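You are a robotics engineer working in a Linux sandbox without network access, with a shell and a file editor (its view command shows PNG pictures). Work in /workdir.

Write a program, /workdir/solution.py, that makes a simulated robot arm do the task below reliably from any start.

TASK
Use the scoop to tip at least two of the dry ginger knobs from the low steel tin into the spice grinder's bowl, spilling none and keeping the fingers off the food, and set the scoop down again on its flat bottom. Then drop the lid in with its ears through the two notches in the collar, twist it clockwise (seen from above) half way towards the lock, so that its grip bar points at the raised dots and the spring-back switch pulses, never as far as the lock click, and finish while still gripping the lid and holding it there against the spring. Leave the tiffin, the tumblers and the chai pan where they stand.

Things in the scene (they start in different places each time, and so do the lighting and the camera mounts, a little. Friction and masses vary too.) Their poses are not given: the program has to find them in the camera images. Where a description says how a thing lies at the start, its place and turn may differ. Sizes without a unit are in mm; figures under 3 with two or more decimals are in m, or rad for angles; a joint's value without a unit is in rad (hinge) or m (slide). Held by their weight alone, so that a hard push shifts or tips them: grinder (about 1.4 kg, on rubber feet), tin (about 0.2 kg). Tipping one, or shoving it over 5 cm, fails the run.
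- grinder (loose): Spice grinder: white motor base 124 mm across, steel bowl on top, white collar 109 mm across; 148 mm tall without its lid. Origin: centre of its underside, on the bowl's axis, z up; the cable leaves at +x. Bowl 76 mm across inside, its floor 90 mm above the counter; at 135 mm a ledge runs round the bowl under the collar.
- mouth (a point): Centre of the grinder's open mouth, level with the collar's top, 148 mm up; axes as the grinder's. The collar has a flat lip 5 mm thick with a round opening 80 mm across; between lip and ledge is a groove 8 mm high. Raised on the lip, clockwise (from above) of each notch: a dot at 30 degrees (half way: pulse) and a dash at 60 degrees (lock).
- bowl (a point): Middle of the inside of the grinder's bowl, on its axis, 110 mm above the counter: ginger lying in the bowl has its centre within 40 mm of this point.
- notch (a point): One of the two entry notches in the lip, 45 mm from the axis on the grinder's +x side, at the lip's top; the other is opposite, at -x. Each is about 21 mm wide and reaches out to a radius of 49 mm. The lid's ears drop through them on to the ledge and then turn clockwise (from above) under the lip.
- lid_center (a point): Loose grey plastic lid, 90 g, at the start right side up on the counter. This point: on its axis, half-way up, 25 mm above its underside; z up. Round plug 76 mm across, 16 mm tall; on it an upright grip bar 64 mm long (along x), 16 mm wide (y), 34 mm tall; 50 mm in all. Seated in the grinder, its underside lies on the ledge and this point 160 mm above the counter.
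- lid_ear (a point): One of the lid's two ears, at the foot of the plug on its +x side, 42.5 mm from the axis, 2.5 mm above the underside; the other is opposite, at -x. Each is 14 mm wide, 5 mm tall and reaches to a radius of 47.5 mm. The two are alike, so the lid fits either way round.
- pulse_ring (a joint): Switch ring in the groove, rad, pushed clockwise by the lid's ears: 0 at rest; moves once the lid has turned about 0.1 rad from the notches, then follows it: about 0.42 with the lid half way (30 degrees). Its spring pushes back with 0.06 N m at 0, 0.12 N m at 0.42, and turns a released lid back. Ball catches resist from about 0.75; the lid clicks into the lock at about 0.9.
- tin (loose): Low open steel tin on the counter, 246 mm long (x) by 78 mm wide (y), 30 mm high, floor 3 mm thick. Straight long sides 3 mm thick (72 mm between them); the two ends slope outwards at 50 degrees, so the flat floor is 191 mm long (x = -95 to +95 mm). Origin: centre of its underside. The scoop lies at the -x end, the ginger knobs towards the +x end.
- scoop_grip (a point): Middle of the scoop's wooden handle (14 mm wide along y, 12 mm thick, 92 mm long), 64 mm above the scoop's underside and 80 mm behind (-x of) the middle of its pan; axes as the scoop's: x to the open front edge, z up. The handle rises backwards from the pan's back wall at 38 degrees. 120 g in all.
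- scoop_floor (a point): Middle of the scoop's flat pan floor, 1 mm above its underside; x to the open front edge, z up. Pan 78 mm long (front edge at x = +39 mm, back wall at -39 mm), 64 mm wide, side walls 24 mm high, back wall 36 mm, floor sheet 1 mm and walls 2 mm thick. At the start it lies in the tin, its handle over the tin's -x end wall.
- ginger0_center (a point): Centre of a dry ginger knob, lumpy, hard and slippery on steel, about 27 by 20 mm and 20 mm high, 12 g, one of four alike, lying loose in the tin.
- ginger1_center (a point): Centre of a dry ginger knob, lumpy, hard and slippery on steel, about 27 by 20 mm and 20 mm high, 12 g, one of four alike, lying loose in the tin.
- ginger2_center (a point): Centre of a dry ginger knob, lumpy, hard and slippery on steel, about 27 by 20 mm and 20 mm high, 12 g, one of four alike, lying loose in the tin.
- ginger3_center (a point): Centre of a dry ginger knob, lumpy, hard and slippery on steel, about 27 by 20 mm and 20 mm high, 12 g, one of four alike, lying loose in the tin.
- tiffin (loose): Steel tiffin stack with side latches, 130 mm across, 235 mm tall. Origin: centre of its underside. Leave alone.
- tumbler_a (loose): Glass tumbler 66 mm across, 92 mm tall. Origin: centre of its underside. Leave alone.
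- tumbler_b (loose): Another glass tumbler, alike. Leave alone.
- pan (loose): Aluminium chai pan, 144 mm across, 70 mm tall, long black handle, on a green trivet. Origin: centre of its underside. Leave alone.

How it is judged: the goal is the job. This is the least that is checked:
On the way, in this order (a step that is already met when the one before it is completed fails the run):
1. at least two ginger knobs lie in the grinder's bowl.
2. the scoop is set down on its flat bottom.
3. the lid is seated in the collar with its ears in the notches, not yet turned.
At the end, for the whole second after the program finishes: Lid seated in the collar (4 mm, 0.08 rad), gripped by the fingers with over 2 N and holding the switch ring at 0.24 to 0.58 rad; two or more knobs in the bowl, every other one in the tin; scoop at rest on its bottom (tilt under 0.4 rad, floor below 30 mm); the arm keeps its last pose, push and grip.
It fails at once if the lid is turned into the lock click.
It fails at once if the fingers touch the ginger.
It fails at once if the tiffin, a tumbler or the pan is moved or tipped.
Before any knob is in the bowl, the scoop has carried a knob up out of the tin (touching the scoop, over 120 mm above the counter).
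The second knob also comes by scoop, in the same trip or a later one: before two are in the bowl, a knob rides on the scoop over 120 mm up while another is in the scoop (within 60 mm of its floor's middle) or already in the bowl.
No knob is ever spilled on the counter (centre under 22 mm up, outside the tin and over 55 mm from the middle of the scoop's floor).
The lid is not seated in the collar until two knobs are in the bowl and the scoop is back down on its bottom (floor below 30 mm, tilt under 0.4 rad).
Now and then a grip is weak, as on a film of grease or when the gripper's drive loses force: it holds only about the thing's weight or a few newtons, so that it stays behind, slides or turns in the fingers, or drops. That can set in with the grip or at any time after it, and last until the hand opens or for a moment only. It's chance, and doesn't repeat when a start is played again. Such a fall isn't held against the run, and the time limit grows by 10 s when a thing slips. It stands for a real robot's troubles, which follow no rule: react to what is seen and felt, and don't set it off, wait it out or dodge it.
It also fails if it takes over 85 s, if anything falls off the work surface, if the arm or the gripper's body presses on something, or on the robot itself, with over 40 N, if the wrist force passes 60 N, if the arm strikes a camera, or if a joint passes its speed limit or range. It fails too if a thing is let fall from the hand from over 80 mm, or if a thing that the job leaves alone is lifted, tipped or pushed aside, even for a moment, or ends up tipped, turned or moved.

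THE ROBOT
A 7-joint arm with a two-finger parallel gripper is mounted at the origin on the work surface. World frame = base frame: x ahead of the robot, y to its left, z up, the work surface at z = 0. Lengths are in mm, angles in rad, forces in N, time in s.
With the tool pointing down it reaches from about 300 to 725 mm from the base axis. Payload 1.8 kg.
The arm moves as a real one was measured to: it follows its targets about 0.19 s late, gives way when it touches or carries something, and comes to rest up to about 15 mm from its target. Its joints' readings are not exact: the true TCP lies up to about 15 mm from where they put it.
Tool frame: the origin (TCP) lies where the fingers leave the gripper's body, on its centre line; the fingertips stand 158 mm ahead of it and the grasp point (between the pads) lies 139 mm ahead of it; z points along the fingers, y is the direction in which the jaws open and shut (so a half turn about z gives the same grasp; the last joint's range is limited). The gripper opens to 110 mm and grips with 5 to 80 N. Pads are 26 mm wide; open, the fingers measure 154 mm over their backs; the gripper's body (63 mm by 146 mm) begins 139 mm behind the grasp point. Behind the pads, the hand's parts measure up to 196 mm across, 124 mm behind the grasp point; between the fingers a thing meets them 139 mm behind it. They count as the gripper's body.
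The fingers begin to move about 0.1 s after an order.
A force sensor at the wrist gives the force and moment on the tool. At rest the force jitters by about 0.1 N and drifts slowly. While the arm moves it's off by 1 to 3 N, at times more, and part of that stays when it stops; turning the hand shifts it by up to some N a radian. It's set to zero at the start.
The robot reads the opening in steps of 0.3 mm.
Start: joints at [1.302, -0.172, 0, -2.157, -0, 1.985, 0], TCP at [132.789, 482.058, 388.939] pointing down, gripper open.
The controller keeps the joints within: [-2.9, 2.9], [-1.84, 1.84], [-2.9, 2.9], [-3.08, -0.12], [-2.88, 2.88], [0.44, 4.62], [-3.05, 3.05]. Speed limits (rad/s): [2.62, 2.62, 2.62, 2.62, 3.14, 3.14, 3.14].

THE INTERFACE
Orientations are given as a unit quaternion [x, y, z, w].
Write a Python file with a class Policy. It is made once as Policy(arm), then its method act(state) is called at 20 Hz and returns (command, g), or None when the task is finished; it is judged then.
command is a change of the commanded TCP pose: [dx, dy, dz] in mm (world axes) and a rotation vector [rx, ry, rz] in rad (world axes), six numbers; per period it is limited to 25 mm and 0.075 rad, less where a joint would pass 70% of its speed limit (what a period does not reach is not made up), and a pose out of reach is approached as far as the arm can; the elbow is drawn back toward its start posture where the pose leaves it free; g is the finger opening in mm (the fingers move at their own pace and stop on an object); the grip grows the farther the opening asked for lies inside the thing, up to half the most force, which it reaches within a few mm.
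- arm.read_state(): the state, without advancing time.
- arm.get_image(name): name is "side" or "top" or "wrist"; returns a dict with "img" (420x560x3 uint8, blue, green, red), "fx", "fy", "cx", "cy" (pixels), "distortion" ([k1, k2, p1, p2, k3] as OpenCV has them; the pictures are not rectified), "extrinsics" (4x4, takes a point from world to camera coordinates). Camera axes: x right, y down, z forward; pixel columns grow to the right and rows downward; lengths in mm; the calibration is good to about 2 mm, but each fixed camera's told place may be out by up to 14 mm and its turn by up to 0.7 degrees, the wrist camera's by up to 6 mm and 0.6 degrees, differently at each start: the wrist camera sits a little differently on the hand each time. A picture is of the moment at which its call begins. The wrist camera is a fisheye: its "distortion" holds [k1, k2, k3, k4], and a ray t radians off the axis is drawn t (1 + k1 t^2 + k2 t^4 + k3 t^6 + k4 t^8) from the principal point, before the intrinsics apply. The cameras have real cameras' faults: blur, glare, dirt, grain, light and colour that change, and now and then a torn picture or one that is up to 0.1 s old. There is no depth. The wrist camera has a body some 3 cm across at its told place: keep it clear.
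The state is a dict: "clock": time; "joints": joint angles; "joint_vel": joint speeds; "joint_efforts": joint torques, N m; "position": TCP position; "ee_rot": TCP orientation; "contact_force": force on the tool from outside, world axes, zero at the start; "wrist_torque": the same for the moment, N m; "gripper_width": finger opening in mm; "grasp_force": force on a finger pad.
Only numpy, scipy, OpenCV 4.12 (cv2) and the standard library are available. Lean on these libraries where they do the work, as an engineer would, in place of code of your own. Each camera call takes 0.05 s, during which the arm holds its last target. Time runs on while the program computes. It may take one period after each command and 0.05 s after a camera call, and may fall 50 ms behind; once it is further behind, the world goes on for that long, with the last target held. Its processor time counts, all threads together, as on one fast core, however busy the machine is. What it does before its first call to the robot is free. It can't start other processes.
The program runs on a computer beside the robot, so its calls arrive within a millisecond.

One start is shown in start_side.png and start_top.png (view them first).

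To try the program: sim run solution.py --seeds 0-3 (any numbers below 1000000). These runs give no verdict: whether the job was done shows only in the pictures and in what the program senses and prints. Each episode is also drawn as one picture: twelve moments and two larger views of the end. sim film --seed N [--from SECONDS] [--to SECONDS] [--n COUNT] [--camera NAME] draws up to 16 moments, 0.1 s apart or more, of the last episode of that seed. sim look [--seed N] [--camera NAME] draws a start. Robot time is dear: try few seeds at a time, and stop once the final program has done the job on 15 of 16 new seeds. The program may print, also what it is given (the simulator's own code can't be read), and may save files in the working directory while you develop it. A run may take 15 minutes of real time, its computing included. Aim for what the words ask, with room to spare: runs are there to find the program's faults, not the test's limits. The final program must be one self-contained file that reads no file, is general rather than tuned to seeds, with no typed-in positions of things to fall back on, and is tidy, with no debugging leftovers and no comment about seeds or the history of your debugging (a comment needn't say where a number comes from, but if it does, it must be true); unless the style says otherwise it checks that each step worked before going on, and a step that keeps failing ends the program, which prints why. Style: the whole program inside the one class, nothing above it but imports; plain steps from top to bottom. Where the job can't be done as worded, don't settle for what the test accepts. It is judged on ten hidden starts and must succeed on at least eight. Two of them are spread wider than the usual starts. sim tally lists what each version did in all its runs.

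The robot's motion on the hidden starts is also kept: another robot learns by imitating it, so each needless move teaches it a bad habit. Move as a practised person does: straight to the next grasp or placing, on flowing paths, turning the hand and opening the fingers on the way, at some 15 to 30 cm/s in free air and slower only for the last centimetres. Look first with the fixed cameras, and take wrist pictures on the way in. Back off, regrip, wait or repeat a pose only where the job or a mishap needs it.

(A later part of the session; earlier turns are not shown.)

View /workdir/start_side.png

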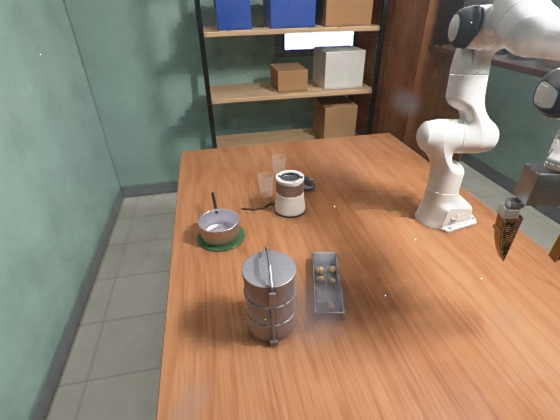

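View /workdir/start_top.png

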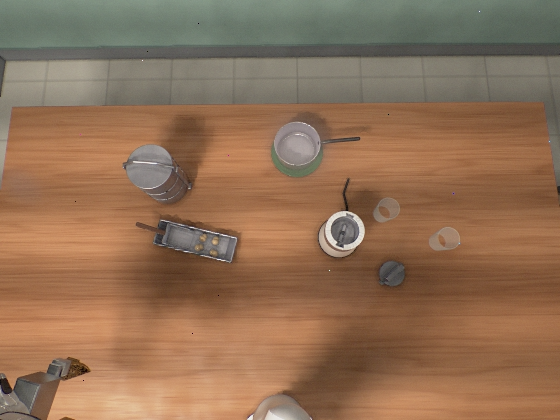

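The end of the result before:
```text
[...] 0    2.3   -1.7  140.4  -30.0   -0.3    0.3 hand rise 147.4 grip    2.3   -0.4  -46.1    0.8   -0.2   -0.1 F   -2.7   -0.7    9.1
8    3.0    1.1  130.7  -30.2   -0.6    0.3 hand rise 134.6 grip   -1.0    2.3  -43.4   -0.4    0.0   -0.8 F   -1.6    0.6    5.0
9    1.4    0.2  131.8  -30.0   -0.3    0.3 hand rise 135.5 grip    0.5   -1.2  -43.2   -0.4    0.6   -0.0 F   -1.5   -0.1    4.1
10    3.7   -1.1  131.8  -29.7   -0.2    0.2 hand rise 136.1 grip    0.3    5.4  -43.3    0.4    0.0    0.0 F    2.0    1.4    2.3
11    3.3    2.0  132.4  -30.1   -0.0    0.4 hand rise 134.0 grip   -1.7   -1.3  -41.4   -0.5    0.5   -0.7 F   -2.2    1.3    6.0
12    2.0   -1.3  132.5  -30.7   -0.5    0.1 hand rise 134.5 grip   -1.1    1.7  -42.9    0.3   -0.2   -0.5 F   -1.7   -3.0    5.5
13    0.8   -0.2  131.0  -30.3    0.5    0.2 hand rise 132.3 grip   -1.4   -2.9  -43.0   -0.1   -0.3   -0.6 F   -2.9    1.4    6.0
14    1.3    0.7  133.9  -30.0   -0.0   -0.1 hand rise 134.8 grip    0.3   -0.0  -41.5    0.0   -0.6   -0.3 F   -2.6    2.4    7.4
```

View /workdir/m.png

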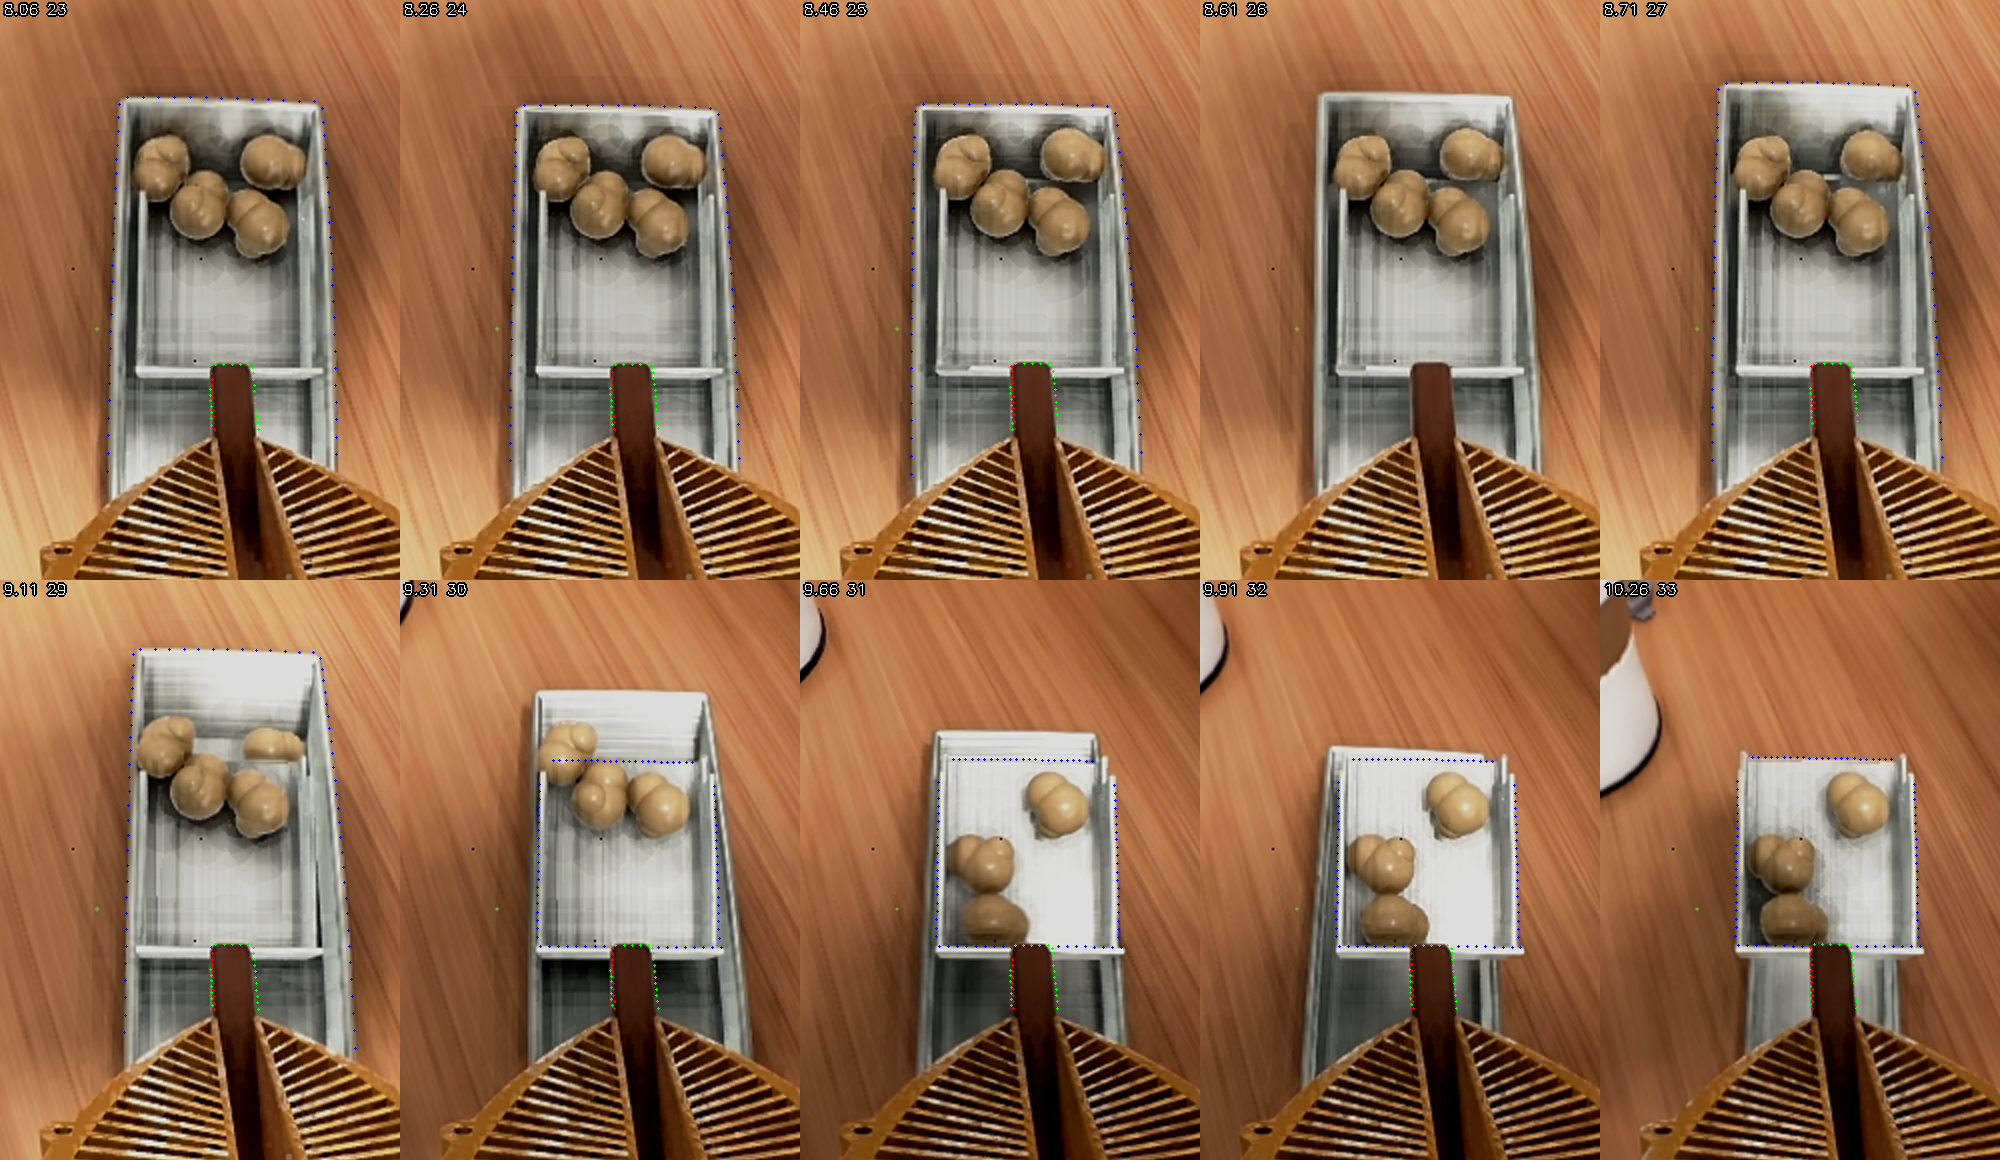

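```bash
cd /workdir && cat solution.py
```

View /workdir/pics/part_0_12.png

View /workdir/pics/part_1_12.png

```text
"""Scoop ginger into the spice grinder, fit its lid and hold it at the pulse position."""
import cv2
import numpy as np
from scipy import ndimage
from scipy.spatial.transform import Rotation


class Policy:
    """The job is a generator of arm orders; act() hands out one per period.

    Lengths are in mm. A pose is [x, y, z, yaw, pitch, roll], and positive pitch dips the +x end.
    The hand's frame lies at the grasp point, with x towards the wrist camera and z up the fingers.
    The scoop's frame lies in the middle of its handle; the other things' frames under their centres.
    Things are found roughly with the fixed cameras. The wrist camera then measures the thing in
    the hand and its destination together, so that the errors of arm and camera mount cancel.
    """

    LIP, LEDGE = 148.0, 135.0                   # heights in the grinder's collar
    NOSE = np.array([119.0, 0.0, -64.0])        # the scoop's front edge, in the scoop's frame
    PULSE = np.radians(30)                      # from the notches to the dots
    FINGER = 139.0                              # from the grasp point back to the TCP
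    OPEN, SHUT = 44.0, 0.0
    FIRM = 20.0                                 # a sound grip presses harder than this, N
    TRIES = 4

    class Failed(Exception):
        """The job can't go on."""

    class Slipped(Exception):
        """The thing in the hand has to be gripped anew."""

    def __init__(self, arm):
        cv2.setNumThreads(1)
        self.arm = arm
        self.shapes = self.make_shapes()
        self.steps = self.job()

    def act(self, state):
        self.state = state
        try:
            return next(self.steps, None)
        except self.Failed as reason:
            print("Stopped:", reason)
            return None

    # ------------------------------------------------------------------- the job

    def job(self):
        self.begin()
        self.survey()
        yield from self.with_regrips(self.fill_grinder, self.recover_scoop)
        yield from self.with_regrips(self.pulse_grinder, self.recover_lid)
        print(f"Done: {self.in_bowl} knobs in the bowl, lid held at {np.degrees(self.turned()):.0f} degrees.")

    def with_regrips(self, work, recover):
        for _ in range(self.TRIES):
            try:
                yield from work()
                return
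            except self.Slipped as reason:
                print(f"{self.state['clock']:.1f} s: {reason}")
                self.guarded = self.wary = False
                self.halt()
                yield from recover()
        raise self.Failed("the grip keeps slipping")

    def fill_grinder(self):
        if self.in_bowl >= 2 and self.scoop_lies_flat():
            return
        yield from self.grip_scoop()
        strokes = 0
        while self.in_bowl < 2:
            strokes += 1
            if strokes > self.TRIES:
                raise self.Failed("can't get two knobs into the bowl")
            if strokes > 1 or not self.in_tin(self.held_pose()):
                yield from self.enter_tin()
            load = yield from self.scoop_up()
            if load:
                yield from self.pour()
        yield from self.set_scoop_down()

    def pulse_grinder(self):
        yield from self.grip_lid()
        if not self.seated():
            yield from self.seat_lid()
        yield from self.twist_lid()

    def begin(self):
        self.target = self.hand()
        self.goal = self.pose_of(self.target)
        self.moves, self.time, self.arrival = [], 0.0, 0.0
        self.history = [(self.state["clock"], self.goal)]
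        self.error, self.trim, self.trimming, self.drag = np.zeros(6), np.zeros(6), np.ones(6), np.zeros(7)
        self.opening = self.state["gripper_width"]
        self.held, self.guarded, self.wary, self.off_centre = None, False, False, 0.0
        self.poses, self.seen, self.in_bowl = {}, set(), 0
        self.mount = np.array(self.arm.get_image("wrist")["extrinsics"]) @ self.hand()

    def survey(self):
        """Find tin, scoop, grinder and lid from above, or from the side where glare hides them."""
        top, side = (self.prepare(self.arm.get_image(name)) for name in ("top", "side"))
        for name, sure, least in (("tin", 0.65, 0.55), ("grinder", 0.55, 0.45), ("lid", 0.75, 0.0)):
            score, pose = self.scan(top, name)
            pic = top
            if score < sure:
                other = self.scan(side, name)
                if other[0] > score:
                    (score, pose), pic = other, side
            if score < least:
                raise self.Failed(f"can't find the {name}")
            if name == "tin":
                tin = self.fit(pic, name, pose, (5, 5, 0, 0.05, 0, 0))[0]
                ends = [tin + (0, 0, 0, turn, 0, 0) for turn in (0, np.pi)]
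                scoops = [self.search(pic, "handle", self.within(end, (-131, 0, 67)), 10) for end in ends]
                k = int(scoops[1][0] > scoops[0][0])
                self.poses["tin"], self.poses["scoop"] = ends[k], scoops[k][1]
            else:
                self.poses[name] = self.search(pic, name, pose, 4, np.radians(np.arange(-90, 90, 10)))[1]

    # ----------------------------------------------------------------- the scoop

    def grip_scoop(self):
        """Take the handle with the hand leaning back, so that the wrist camera sees past the pan."""
        def grasp(above):
            return self.within(self.within(self.poses["scoop"], (0, -self.off_centre, above)), (0, 0, 0), lean)

        for lean in np.radians(np.arange(-15, 11, 5)):
            if self.stretch(grasp(85)) < 675:
                break
        yield from self.reach("scoop", grasp, 85, self.see_scoop)
        yield from self.close_on("scoop", self.see_scoop)
        self.off_centre = self.grip[1, 3]

    def see_scoop(self, pic):
        if "tin" not in self.seen or self.in_tin(self.poses["scoop"]):
            before, first = self.poses["tin"], "tin" not in self.seen
            if not self.track(pic, "tin"):
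                return False
            tin = self.poses["tin"]
            if first:
                for name in ("scoop", "grinder", "lid"):
                    self.poses[name] = self.poses[name] + np.r_[(tin - before)[:3], 0, 0, 0]
            x, y, _, yaw, _, _ = self.relative(tin, self.poses["scoop"])
            resting = self.pose_of(self.frame(tin) @ self.frame([x, y, 67, yaw, 0, 0]))
            if first:
                resting = self.within(tin, (-131, 0, 67))
            turns = np.radians((0,) if "scoop" in self.seen else (-3, 0, 3))
            self.poses["scoop"] = self.search(pic, "handle", resting, 6 if "scoop" in self.seen else 12, turns)[1]
            self.seen.add("scoop")
            return self.track(pic, "scoop", (5, 5, 0, 0.005 if self.held else 0.05, 0, 0), "handle")
        return self.track(pic, "scoop", (5, 5, 2, 0.05, 0.03, 0.01))

    def enter_tin(self):
        """Come in nose first at the near end, so that every knob lies ahead of the pan."""
        def at(x, z, tilt):
            return lambda: self.nose_at(self.poses["tin"], (x, 0, z), tilt)

        scoop = self.held_pose()
        clear = self.poses["tin"][2] + 64 + 60
        if scoop[2] < clear:
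            yield from self.carry(lambda: np.r_[scoop[:2], clear, scoop[3:]], 0.8, 0.3)
        self.seen.discard("tin")
        yield from self.carry(at(-68, 70, 10), None, 0.3)
        yield from self.carry(at(-68, 40, 33), 0.8, 0.0, "tin")
        if "tin" not in self.seen:
            raise self.Failed("can't see the tin")
        yield from self.carry(at(-68, 4, 33), 0.8, 0.1, "tin")
        yield from self.carry(at(-6, 3, 1.5), 1.2, 0.2, "tin")

    def scoop_up(self):
        """Sweep the knobs against the far slope and tilt them back into the pan. Returns their number.

        The edge backs off the slope while still low: a knob that isn't safely on the pan then
        drops back into the tin, instead of riding up over the rim.
        """
        def at(x, z, tilt):
            return lambda: self.nose_at(self.poses["tin"], (x, 0, z), tilt)

        self.wary = True
        for _ in range(3):
            x = self.relative(self.poses["tin"], self.held_pose())[0] + self.NOSE[0]
            self.trimming[[2, 4]] = 0
            if x < 40:
                yield from self.carry(at(x + 25, 2, 1.5), 0.7, 0.5, "tin")
                yield from self.carry(at(96, 2, 1.5), 1.4, 0.0, "tin")
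            else:
                yield from self.carry(at(x - 5, 2, 1.5), 0.6, 0.1, "tin")
                yield from self.carry(at(96, 2, 1.5), 0.7, 0.0, "tin")
            self.trimming[:] = 1
            yield from self.carry(at(104, 12, -6.5), 0.6, 0.0, "tin")
            yield from self.carry(at(78, 14, -8), 0.7, 0.0, "tin")
            load = self.count_in_pan(self.look())
            if load + self.in_bowl >= 2:
                break
        yield from self.carry(at(74, 44, -24), 0.8, 0.15, "tin")
        return load

    def pour(self):
        """Carry the scoop nose-up to the mouth, tip it about its front edge and count what is in the bowl."""
        def at(x, above, tilt):
            return lambda: self.nose_at(np.r_[self.poses["grinder"][:3], heading, 0, 0], (x, 0, self.LIP + above), tilt)

        heading = self.poses["tin"][3]
        lifted = self.nose_at(self.poses["tin"], (85, 0, self.LIP + 36), -20)
        yield from self.carry(lambda: lifted, 1.1, 0.5)
        self.wary = False
        yield from self.carry(at(-15, 32, -18), None, 0.7)
        yield from self.carry(None, None, 0.0, "grinder")
        yield from self.make_sure("grinder", lambda pic: self.track(pic, "grinder"))
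        load = self.count_in_pan(self.look())
        yield from self.carry(at(-15, 11, 3), 0.9, 0.25, "grinder")
        for tilt in (42, 58):
            yield from self.carry(at(-15, 7, tilt), 1.4, -0.2, "grinder")
            left = self.count_in_pan(self.look())
            if not left:
                break
        yield from self.carry(at(-45, 30, 15), 0.8, 0.4)
        seen = self.count_in_bowl(self.look())
        if left and seen < self.in_bowl + load:
            raise self.Failed("a knob sticks in the scoop")
        self.in_bowl = max(seen, self.in_bowl + load if seen else 0)

    def set_scoop_down(self):
        """Lay the scoop on the counter alongside the tin, on the robot's side and clear of the grinder."""
        spot = self.parking_spot()
        above = np.r_[spot[:2], max(self.held_pose()[2] - 50, spot[2] + 60), spot[3:]]
        yield from self.carry(lambda: above, None, 0.7)
        yield from self.carry(lambda: spot + (0, 0, 14, 0, 0, 0), 1.1, 0.3)
        if not (yield from self.press(spot - (0, 0, 14, 0, 0, 0), 1.0, 2.5)):
            raise self.Slipped("the scoop hasn't met the counter")
        yield from self.release()
        if not (self.track(self.look(), "scoop", (3, 3, 2, 0.03, 0.05, 0.03)) and self.scoop_lies_flat()):
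            raise self.Slipped("the scoop doesn't lie flat")

    def parking_spot(self):
        tin = self.poses["tin"] * (1, 1, 1, 1, 0, 0)
        side = np.sign(self.relative(tin, np.zeros(6))[1])
        for x in range(50, -130, -20):
            pan = self.within(tin, (x, 115 * side, 0))
            if all(np.linalg.norm((pan - self.poses[name])[:2]) > 165 for name in ("grinder", "lid")):
                break
        return self.within(pan, (-80, 0, 64))

    def in_tin(self, scoop):
        x, y, z, yaw, pitch, _ = self.relative(self.poses["tin"], scoop)
        return -150 < x < 0 and abs(y) < 20 and z < 80 and abs(yaw) < 0.2 and abs(pitch) < 0.2

    def scoop_lies_flat(self):
        scoop = self.poses["scoop"]
        return self.within(scoop, (80, 0, -64))[2] - self.poses["tin"][2] < 15 and np.hypot(*scoop[4:]) < 0.2

    def recover_scoop(self):
        """Lay down a scoop that is still between the fingers; look for one that has dropped."""
        if self.held and self.state["gripper_width"] > 6:
            self.see_held(self.look())
            tin, scoop = self.poses["tin"], self.held_pose()
            x, y, _ = self.place(np.linalg.inv(self.frame(tin)) @ self.frame(scoop), self.NOSE)
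            if -20 < x < 125 and abs(y) < 12:
                flat = self.nose_at(tin, (min(x, 88), 0, 3), 0)
            else:
                flat = self.parking_spot()
                self.aim(self.goal + (0, 0, 30, 0, 0, 0), 0.5)
                yield from self.glide(0.1)
                self.aim(np.r_[flat[:2], self.goal[2], flat[3], self.goal[4:]])
                yield from self.glide(0.2)
                self.see_held(self.look())
            yield from self.lay_flat(flat)
            yield from self.release()
            if self.see_scoop(self.look()):
                return
        yield from self.release()
        yield from self.find_again("scoop", [self.poses["tin"][2] + 65])

    def lay_flat(self, flat):
        """Put the nose down first, then swing the handle down about it, as a loose grip allows."""
        nose = self.within(flat, self.NOSE)
        droop = np.degrees(self.relative(flat, self.held_pose())[4])
        if droop > 8:
            lean = self.goal[4]
            for tilt in np.linspace(droop, 0, 4):
                self.aim(np.r_[self.nose_at(nose, (0, 0, -1), tilt)[:3], flat[3], lean, 0], None)
                yield from self.glide(0.0 if tilt in (droop, 0) else 0.25)
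            self.grip = np.linalg.inv(self.frame(self.goal)) @ self.frame(flat)
        else:
            self.aim(self.hand_for(flat))
        yield from self.glide(-0.25)

    # ------------------------------------------------------------------- the lid

    def grip_lid(self):
        """Grip the bar, whichever way round needs least turning from here to the notches."""
        def grasp(above):
            lid = self.poses["lid"]
            level = np.r_[lid[:3], yaw + self.wrap(lid[3] - yaw, np.pi), 0, 0]
            return self.within(level, (0, -self.off_centre, 46 + above))

        def see(pic):
            return self.track(pic, "lid")

        middle = (self.goal[3] + self.notch_yaw()) / 2
        if np.linalg.norm((self.goal - self.poses["lid"])[:2]) < 60:
            middle = self.goal[3]
        yaw = middle + self.wrap(self.poses["lid"][3] - middle, np.pi)
        above = max(self.poses["grinder"][2] + self.LIP + 5 - self.poses["lid"][2], 60)
        try:
            yield from self.reach("lid", grasp, above, see)
        except self.Failed:
            yield from self.find_again("lid", [self.poses["grinder"][2]])
            yield from self.reach("lid", grasp, above, see)
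        yield from self.close_on("lid", see)

    def notch_yaw(self):
        """Of the two ways the lid fits, the one that keeps the last joint mid-range."""
        x, y, _, yaw, _, _ = self.poses["grinder"]
        bearing = np.arctan2(y, x)
        return bearing + self.wrap(yaw - bearing, np.pi)

    def over_mouth(self, height, turn=0.0, shift=(0, 0)):
        grinder = self.poses["grinder"]
        return np.r_[grinder[:2] + shift, grinder[2] + height, self.notch_yaw() - turn, 0, 0]
< truncated lines 322-693 >
... is not None:
                prior = pose = slid
            spread = (1.5, 1.5, 1, 0.01, 0.03, 0.003) if self.held == "scoop" else (2, 2, 1.5, 0.01, 0.005, 0.003)
            pose, share = self.fit(pic, self.held, prior, spread, pose)
        if share >= 0.4:
            self.first_grip, self.grip = (np.linalg.inv(pic["hand"]) @ self.frame(p) for p in (prior, pose))
        sag = self.pose_of(self.grip)[4]
        if self.guarded and (sag > 0.75 if self.held == "scoop" else abs(sag) > 0.15):
            raise self.Slipped(f"the {self.held} has turned in the fingers")

    def search_slip(self, pic, pose):
        """The held thing's pose if it has clearly slid or turned between the pads, else None."""
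        point, _, normal, look = self.visible_edges(pic, self.held, pose)
        if len(point) < 25:
            return None
        pitches = np.arange(-9, 66, 1.5) if self.held == "scoop" else np.arange(-20, 21, 4)
        x, z, pitch = (a.ravel() for a in np.meshgrid((-6, -3, 0, 3, 6), (0, -4, -8, -12, -16), np.radians(pitches)))
        px, py, pz = self.place(np.linalg.inv(pic["hand"]) @ self.frame(pose), point).T[..., None]
        cos, sin = np.cos(pitch), np.sin(pitch)
        moved = np.dstack([px * cos + pz * sin + x, py + 0 * x, pz * cos - px * sin + z])
        strength = self.edge_strength(pic, self.project(pic, self.place(pic["hand"], moved)), 1.5 * normal, look)
        score = (strength / (strength + 0.08)).mean(0)
        k = score.argmax()
        if score[k] < 1.2 * score[(abs(x) < 1) & (z > -5) & (abs(pitch) < 0.04)].max():
            return None
        slip = self.frame([x[k], 0, z[k], 0, pitch[k], 0])
        return self.pose_of(pic["hand"] @ slip @ np.linalg.inv(pic["hand"]) @ self.frame(pose))

    def count_in_pan(self, pic):
        x, y = np.mgrid[44:116.0, -30:31]
        return self.count_knobs(pic, self.place(pic["hand"] @ self.grip, np.dstack([x, y, 0 * x - 54])), x > 0)

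    def count_in_bowl(self, pic):
        """Knobs on that part of the bowl's floor which can be seen through the mouth."""
        self.track(pic, "grinder")
        x, y = np.mgrid[-38:39.0, -38:39]
        floor, T = np.dstack([x, y, 0 * x + 104]), self.frame(self.poses["grinder"])
        eye = np.linalg.inv(pic["extrinsics"] @ T)[:3, 3]
        mouth = floor + (eye - floor) * (self.LIP - 104) / (eye[2] - 104)
        in_view = (np.hypot(x, y) < 38) & (np.hypot(mouth[..., 0], mouth[..., 1]) < 38)
        return self.count_knobs(pic, self.place(T, floor), in_view)

    def count_knobs(self, pic, points, in_view):
        """Cover what is redder than the steel with knob-sized discs; points is a 1 mm grid."""
        redness = cv2.medianBlur(self.sample(pic["maps"], self.project(pic, points))[..., 0], 5)
        steel, reddest = np.percentile(redness[in_view], (15, 96))
        ginger = ((redness > steel + max(0.45 * (reddest - steel), 0.1)) & in_view).astype(np.float32)
        disc = cv2.getStructuringElement(cv2.MORPH_ELLIPSE, (19, 19)).astype(np.float32)
        for count in range(4):
            _, share, _, at = cv2.minMaxLoc(cv2.filter2D(ginger, -1, disc / disc.sum(), borderType=cv2.BORDER_CONSTANT))
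            if share < 0.62:
                return count
            cv2.circle(ginger, at, 13, 0, -1)
        return 4

    def scan(self, pic, name, floor=0.0):
        """Match a thing's plan view, grey on wood, all over the counter. Returns a score and a pose."""
        x, y = np.meshgrid(np.arange(200, 860, 4.0), np.arange(-660, 660, 4.0), indexing="ij")
        u, v = np.mgrid[-140:141:4, -140:141:4] if name == "tin" else np.mgrid[-68:69:4, -68:69:4]
        r = np.hypot(u, v)
        height = floor + (self.LIP if name == "grinder" else 20)
        uv = self.project(pic, np.dstack([x, y, 0 * x + height]))
        redness, light = cv2.split(self.sample(pic["maps"], uv))

        def match(image, pattern, window):
            window = (window / window.sum()).astype(np.float32)
            pattern = pattern - (pattern * window).sum()
            kernel = (pattern * window / np.sqrt((pattern ** 2 * window).sum())).astype(np.float32)
            variance = cv2.filter2D(image ** 2, -1, window) - cv2.filter2D(image, -1, window) ** 2
            return cv2.filter2D(image, -1, kernel) / np.sqrt(abs(variance) + 0.01 ** 2)

        yaws = np.radians(np.arange(0, 180, 10)) if name == "tin" else [0.0]
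        if name == "tin":
            boxes = [(abs(u * np.cos(a) + v * np.sin(a)), abs(v * np.cos(a) - u * np.sin(a))) for a in yaws]
            scores = [match(-redness, (a < 123) & (b < 41), (a < 138) & (b < 58)) for a, b in boxes]
        elif name == "grinder":
            scores = [(match(light, (r > 40) & (r < 54), (r > 26) & (r < 64))
                       + match(-redness, r < 54, (r > 42) & (r < 68))) / 2]
        else:
            tin = self.place(np.linalg.inv(self.frame(self.poses["tin"])), np.dstack([x, y, 0 * x]))
            scores = [match(-redness, r < 40, r < 58) * ((abs(tin[..., 0]) > 165) | (abs(tin[..., 1]) > 75))]
        in_view = cv2.remap(pic["hidden"], *cv2.split(uv.astype(np.float32)), cv2.INTER_NEAREST, borderValue=1) == 0
        scores = np.array(scores) * in_view
        k, i, j = np.unravel_index(scores.argmax(), scores.shape)
        return scores.max(), np.array([x[i, j], y[i, j], floor, yaws[k], 0, 0])

    def search(self, pic, name, pose, reach, turns=(0.0,), step=2):
        """The best of some level shifts and turns of a pose, by how its edges show. Returns score and pose."""
        grid = np.arange(-(reach // step), reach // step + 1) * float(step)
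        shifts = np.stack(np.meshgrid(grid, grid), -1).reshape(-1, 2)
        best = (0.0, pose)
        for turn in turns:
            trial = pose + (0, 0, 0, turn, 0, 0)
            point, uv, normal, look = self.visible_edges(pic, name, trial)
            if len(uv) < 25:
                continue
            world = self.place(self.frame(trial), point)
            per_mm = np.stack([self.project(pic, world + d) - uv for d in np.eye(3)[:2]], 1)
            strength = self.edge_strength(pic, uv[:, None] + shifts @ per_mm, 1.5 * normal, look)
            score = (strength / (strength + 0.08)).mean(0)
            if score.max() > best[0]:
                best = (score.max(), trial + np.r_[shifts[score.argmax()], 0, 0, 0, 0])
        return best

    def fit(self, pic, name, prior, spread, start=None):
        """Pull a shape on to the picture's edges. Returns its pose and the share of its edges found."""
        pose = np.array(prior if start is None else start, float)
        prior = np.r_[prior[:3], pose[3] + self.wrap(prior[3] - pose[3]), prior[4:]]
        spread = np.array(spread, float) + 1e-6
        offsets = np.arange(-9, 9.1, 0.5)
        nudges = np.array([0.1, 0.1, 0.1, 0.001, 0.001, 0.001])
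        for windows in ((5, 4, 3), (3, 2, 2), (1.5, 1.5, 1.5)):
            point, uv, normal, look = self.visible_edges(pic, name, pose)
            if len(uv) < 25:
                return pose, 0.0
            strength = self.edge_strength(pic, uv[:, None] + offsets[:, None] * normal[:, None], normal, look)
            peaks = strength * (strength >= ndimage.maximum_filter1d(strength, 3, axis=1))
            peaks[:, [0, -1]] = 0
            J = np.stack([((self.project(pic, self.place(self.frame(pose + d), point)) - uv) * normal).sum(1)
                          for d in np.diag(nudges)], 1) / nudges * spread
            rows, change = np.arange(len(uv)), np.zeros(6)
            for window in windows:
                expected = J @ change
                k = (peaks * np.exp(-0.5 * ((offsets - expected[:, None]) / window) ** 2)).argmax(1)
                k = k.clip(1, len(offsets) - 2)
                before, top, after = (strength[rows, k + i] for i in (-1, 0, 1))
                found = offsets[k] + np.clip(0.25 * (after - before) / (2 * top - before - after + 1e-6), -0.5, 0.5)
                weight = top ** 2 / (top ** 2 + 0.04 ** 2) / (1 + (2 * (found - expected) / window) ** 2) ** 2
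                change = np.linalg.solve(J.T * weight @ J + np.eye(6), J.T @ (weight * found) + (prior - pose) / spread)
            pose = pose + change * spread
        return pose, np.mean((abs(found - J @ change) < 1.2) & (top > 0.025))

    def visible_edges(self, pic, name, pose):
        """The edge samples in view: own-frame points, pixels, outward pixel normals and looks."""
        T = self.frame(pose)
        eye = np.linalg.inv(pic["extrinsics"] @ T)[:3, 3]
        mask = pic["hidden"].copy()
        mask[:3] = mask[-3:] = mask[:, :3] = mask[:, -3:] = 1
        out = []
        for part in self.shapes[name]:
            point, tangent, cap, wall = part["edges"].transpose(1, 0, 2)
            cap_seen, wall_seen = (((eye - point) * n).sum(1) > 0 for n in (cap, wall))
            uv, along, outward = self.project(pic, self.place(T, [point, point + tangent, point + wall]))
            normal = (along - uv)[:, ::-1] * (1, -1)
            normal /= np.linalg.norm(normal, axis=1, keepdims=True) + 1e-9
            normal *= np.where(((outward - uv) * normal).sum(1) < 0, -1, 1)[:, None]
            look = np.tile(np.array(part["look"], float), (len(uv), 1))
            if part["solid"]:
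                look[cap_seen & wall_seen] = (0, 0, 0.2, 0.8)
            seen = (cap_seen | wall_seen) & (self.sample(mask, uv[None])[0] == 0)
            out.append(np.c_[point, uv, normal, look][seen])
            if part["solid"]:
                self.cover(pic, mask, self.place(T, point), 1)
        return np.split(np.vstack(out), [3, 5, 7], axis=1)

    def edge_strength(self, pic, uv, normal, look):
        """How much like its edge each pixel looks; uv is samples x tries x 2."""
        step = self.sample(pic["maps"], uv + normal[:, None]) - self.sample(pic["maps"], uv - normal[:, None])
        return np.maximum(step @ look[:, :2, None], 0)[..., 0] + (abs(step) @ look[:, 2:, None])[..., 0]

    def project(self, pic, points):
        q = self.place(pic["extrinsics"], points)
        r = np.hypot(q[..., 0], q[..., 1]) + 1e-9
        k = pic["distortion"]
        if len(k) == 4:
            t = np.arctan2(r, q[..., 2])
            scale = t * np.polyval([k[3], k[2], k[1], k[0], 1], t * t) / r
        else:
            scale = np.polyval([k[4], k[1], k[0], 1], np.minimum((r / q[..., 2]) ** 2, 1.2)) / q[..., 2]
        return q[..., :2] * scale[..., None] * (pic["fx"], pic["fy"]) + (pic["cx"], pic["cy"])

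    def cover(self, pic, mask, points, margin=0):
        hull = cv2.convexHull(np.round(self.project(pic, points)).astype(np.int32))
        cv2.fillConvexPoly(mask, hull, 1)
        if margin:
            cv2.polylines(mask, [hull], True, 1, 2 * margin)

    @staticmethod
    def sample(image, uv):
        uv = uv.astype(np.float32)
        return cv2.remap(image, uv[..., 0], uv[..., 1], cv2.INTER_LINEAR, borderMode=cv2.BORDER_REPLICATE)

    # -------------------------------------------------------------------- shapes

    def make_shapes(self):
        """Each thing as a list of parts, those that hide others first."""
        def box(x0, x1, y0, y1):
            return [(x0, y0), (x1, y0), (x1, y1), (x0, y1)]

        def arc(radius, start, stop, n):
            angles = np.linspace(start, stop, n)
            return np.c_[np.cos(angles), np.sin(angles)] * radius

        def circle(radius, n):
            return arc(radius, 0, 2 * np.pi, n + 1)[:-1]

        # How an outline shows, going outwards: weights of the rise in redness, the rise in
        # brightness, any change in redness and any change in brightness.
        grey, sheet, dark, hole = (1, 0, 0, 0.2), (1, 0, 0, 0.5), (0, 0.8, 0.5, 0.2), (0, 1, 0, 0)
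        notch = np.arcsin(10.5 / 46)
        half_mouth = np.r_[arc(49, -notch, notch, 4), arc(40, notch, np.pi - notch, 20)]
        pan = (80, 0, -64, 0, 0, 0)
        handle = self.prism(box(-40, 48, -6.7, 6.7), -5.5, 5.5, dark, 2.5, (0, 0, 0, 0, np.radians(38), 0))
        return {
            "handle": [handle],
            "tin": [self.prism(box(-123, 123, -39, 39), None, 30, grey, 6)],
            "scoop": [handle,
                      self.prism([(39, -29), (39, 29)], None, 1, sheet, 2.5, pan),
                      self.prism([(-39, 32), (-39, -32)], None, 36, sheet, 3, pan),
                      self.prism([(-36, -32), (23, -32)], None, 24, sheet, 3, pan),
                      self.prism([(23, 32), (-36, 32)], None, 24, sheet, 3, pan)],
            "lid": [self.prism(box(-32, 32, -8, 8), 16, 50, sheet, 4),
                    self.prism(circle(38, 64), 0, 16, sheet, 4),
                    self.prism(box(36, 47.5, -7, 7), 0, 5, sheet, 3),
                    self.prism(box(-47.5, -36, -7, 7), 0, 5, sheet, 3)],
            "grinder": [self.prism(np.r_[half_mouth, -half_mouth], None, self.LIP, hole, 2.5),
                        self.prism(circle(54.5, 80), 130, self.LIP, grey, 5)],
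        }

    def prism(self, outline, low, high, look, step, at=(0, 0, 0, 0, 0, 0)):
        """Edge samples of an upright prism over an anticlockwise outline.

        A sample is a point, its tangent and the normals of the two faces that meet there.
        With low None only the top outline is sampled; two corners give a single edge.
        """
        outline = np.array(outline, float)
        rows = []
        for a, b in zip(outline, np.roll(outline, -1, axis=0) if len(outline) > 2 else outline[1:]):
            length = np.linalg.norm(b - a)
            tx, ty = (b - a) / length
            n = max(1, round(length / step))
            for x, y in a + np.outer((np.arange(n) + 0.5) / n, b - a):
                rows.append([[x, y, high], [tx, ty, 0], [0, 0, 1], [ty, -tx, 0]])
                if low is not None:
                    rows.append([[x, y, low], [tx, ty, 0], [0, 0, -1], [ty, -tx, 0]])
        T = self.frame(at)
        rows = np.array(rows) @ T[:3, :3].T
        rows[:, 0] += T[:3, 3]
        return {"edges": rows, "look": look, "solid": low is not None}

    # ------------------------------------------------------------------ geometry

    @staticmethod
    def frame(pose):
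        T = np.eye(4)
        T[:3, :3] = Rotation.from_euler("ZYX", pose[3:]).as_matrix()
        T[:3, 3] = pose[:3]
        return T

    @staticmethod
    def pose_of(T):
        return np.r_[T[:3, 3], Rotation.from_matrix(T[:3, :3]).as_euler("ZYX")]

    @staticmethod
    def place(T, points):
        return np.asarray(points) @ T[:3, :3].T + T[:3, 3]

    @staticmethod
    def wrap(angle, period=2 * np.pi):
        return (angle + period / 2) % period - period / 2

    def within(self, pose, point, pitch=0.0):
        """The pose at a point given in another pose's frame, pitched there."""
        return self.pose_of(self.frame(pose) @ self.frame(np.r_[point, 0, pitch, 0]))

    def relative(self, base, pose):
        return self.pose_of(np.linalg.inv(self.frame(base)) @ self.frame(pose))
```

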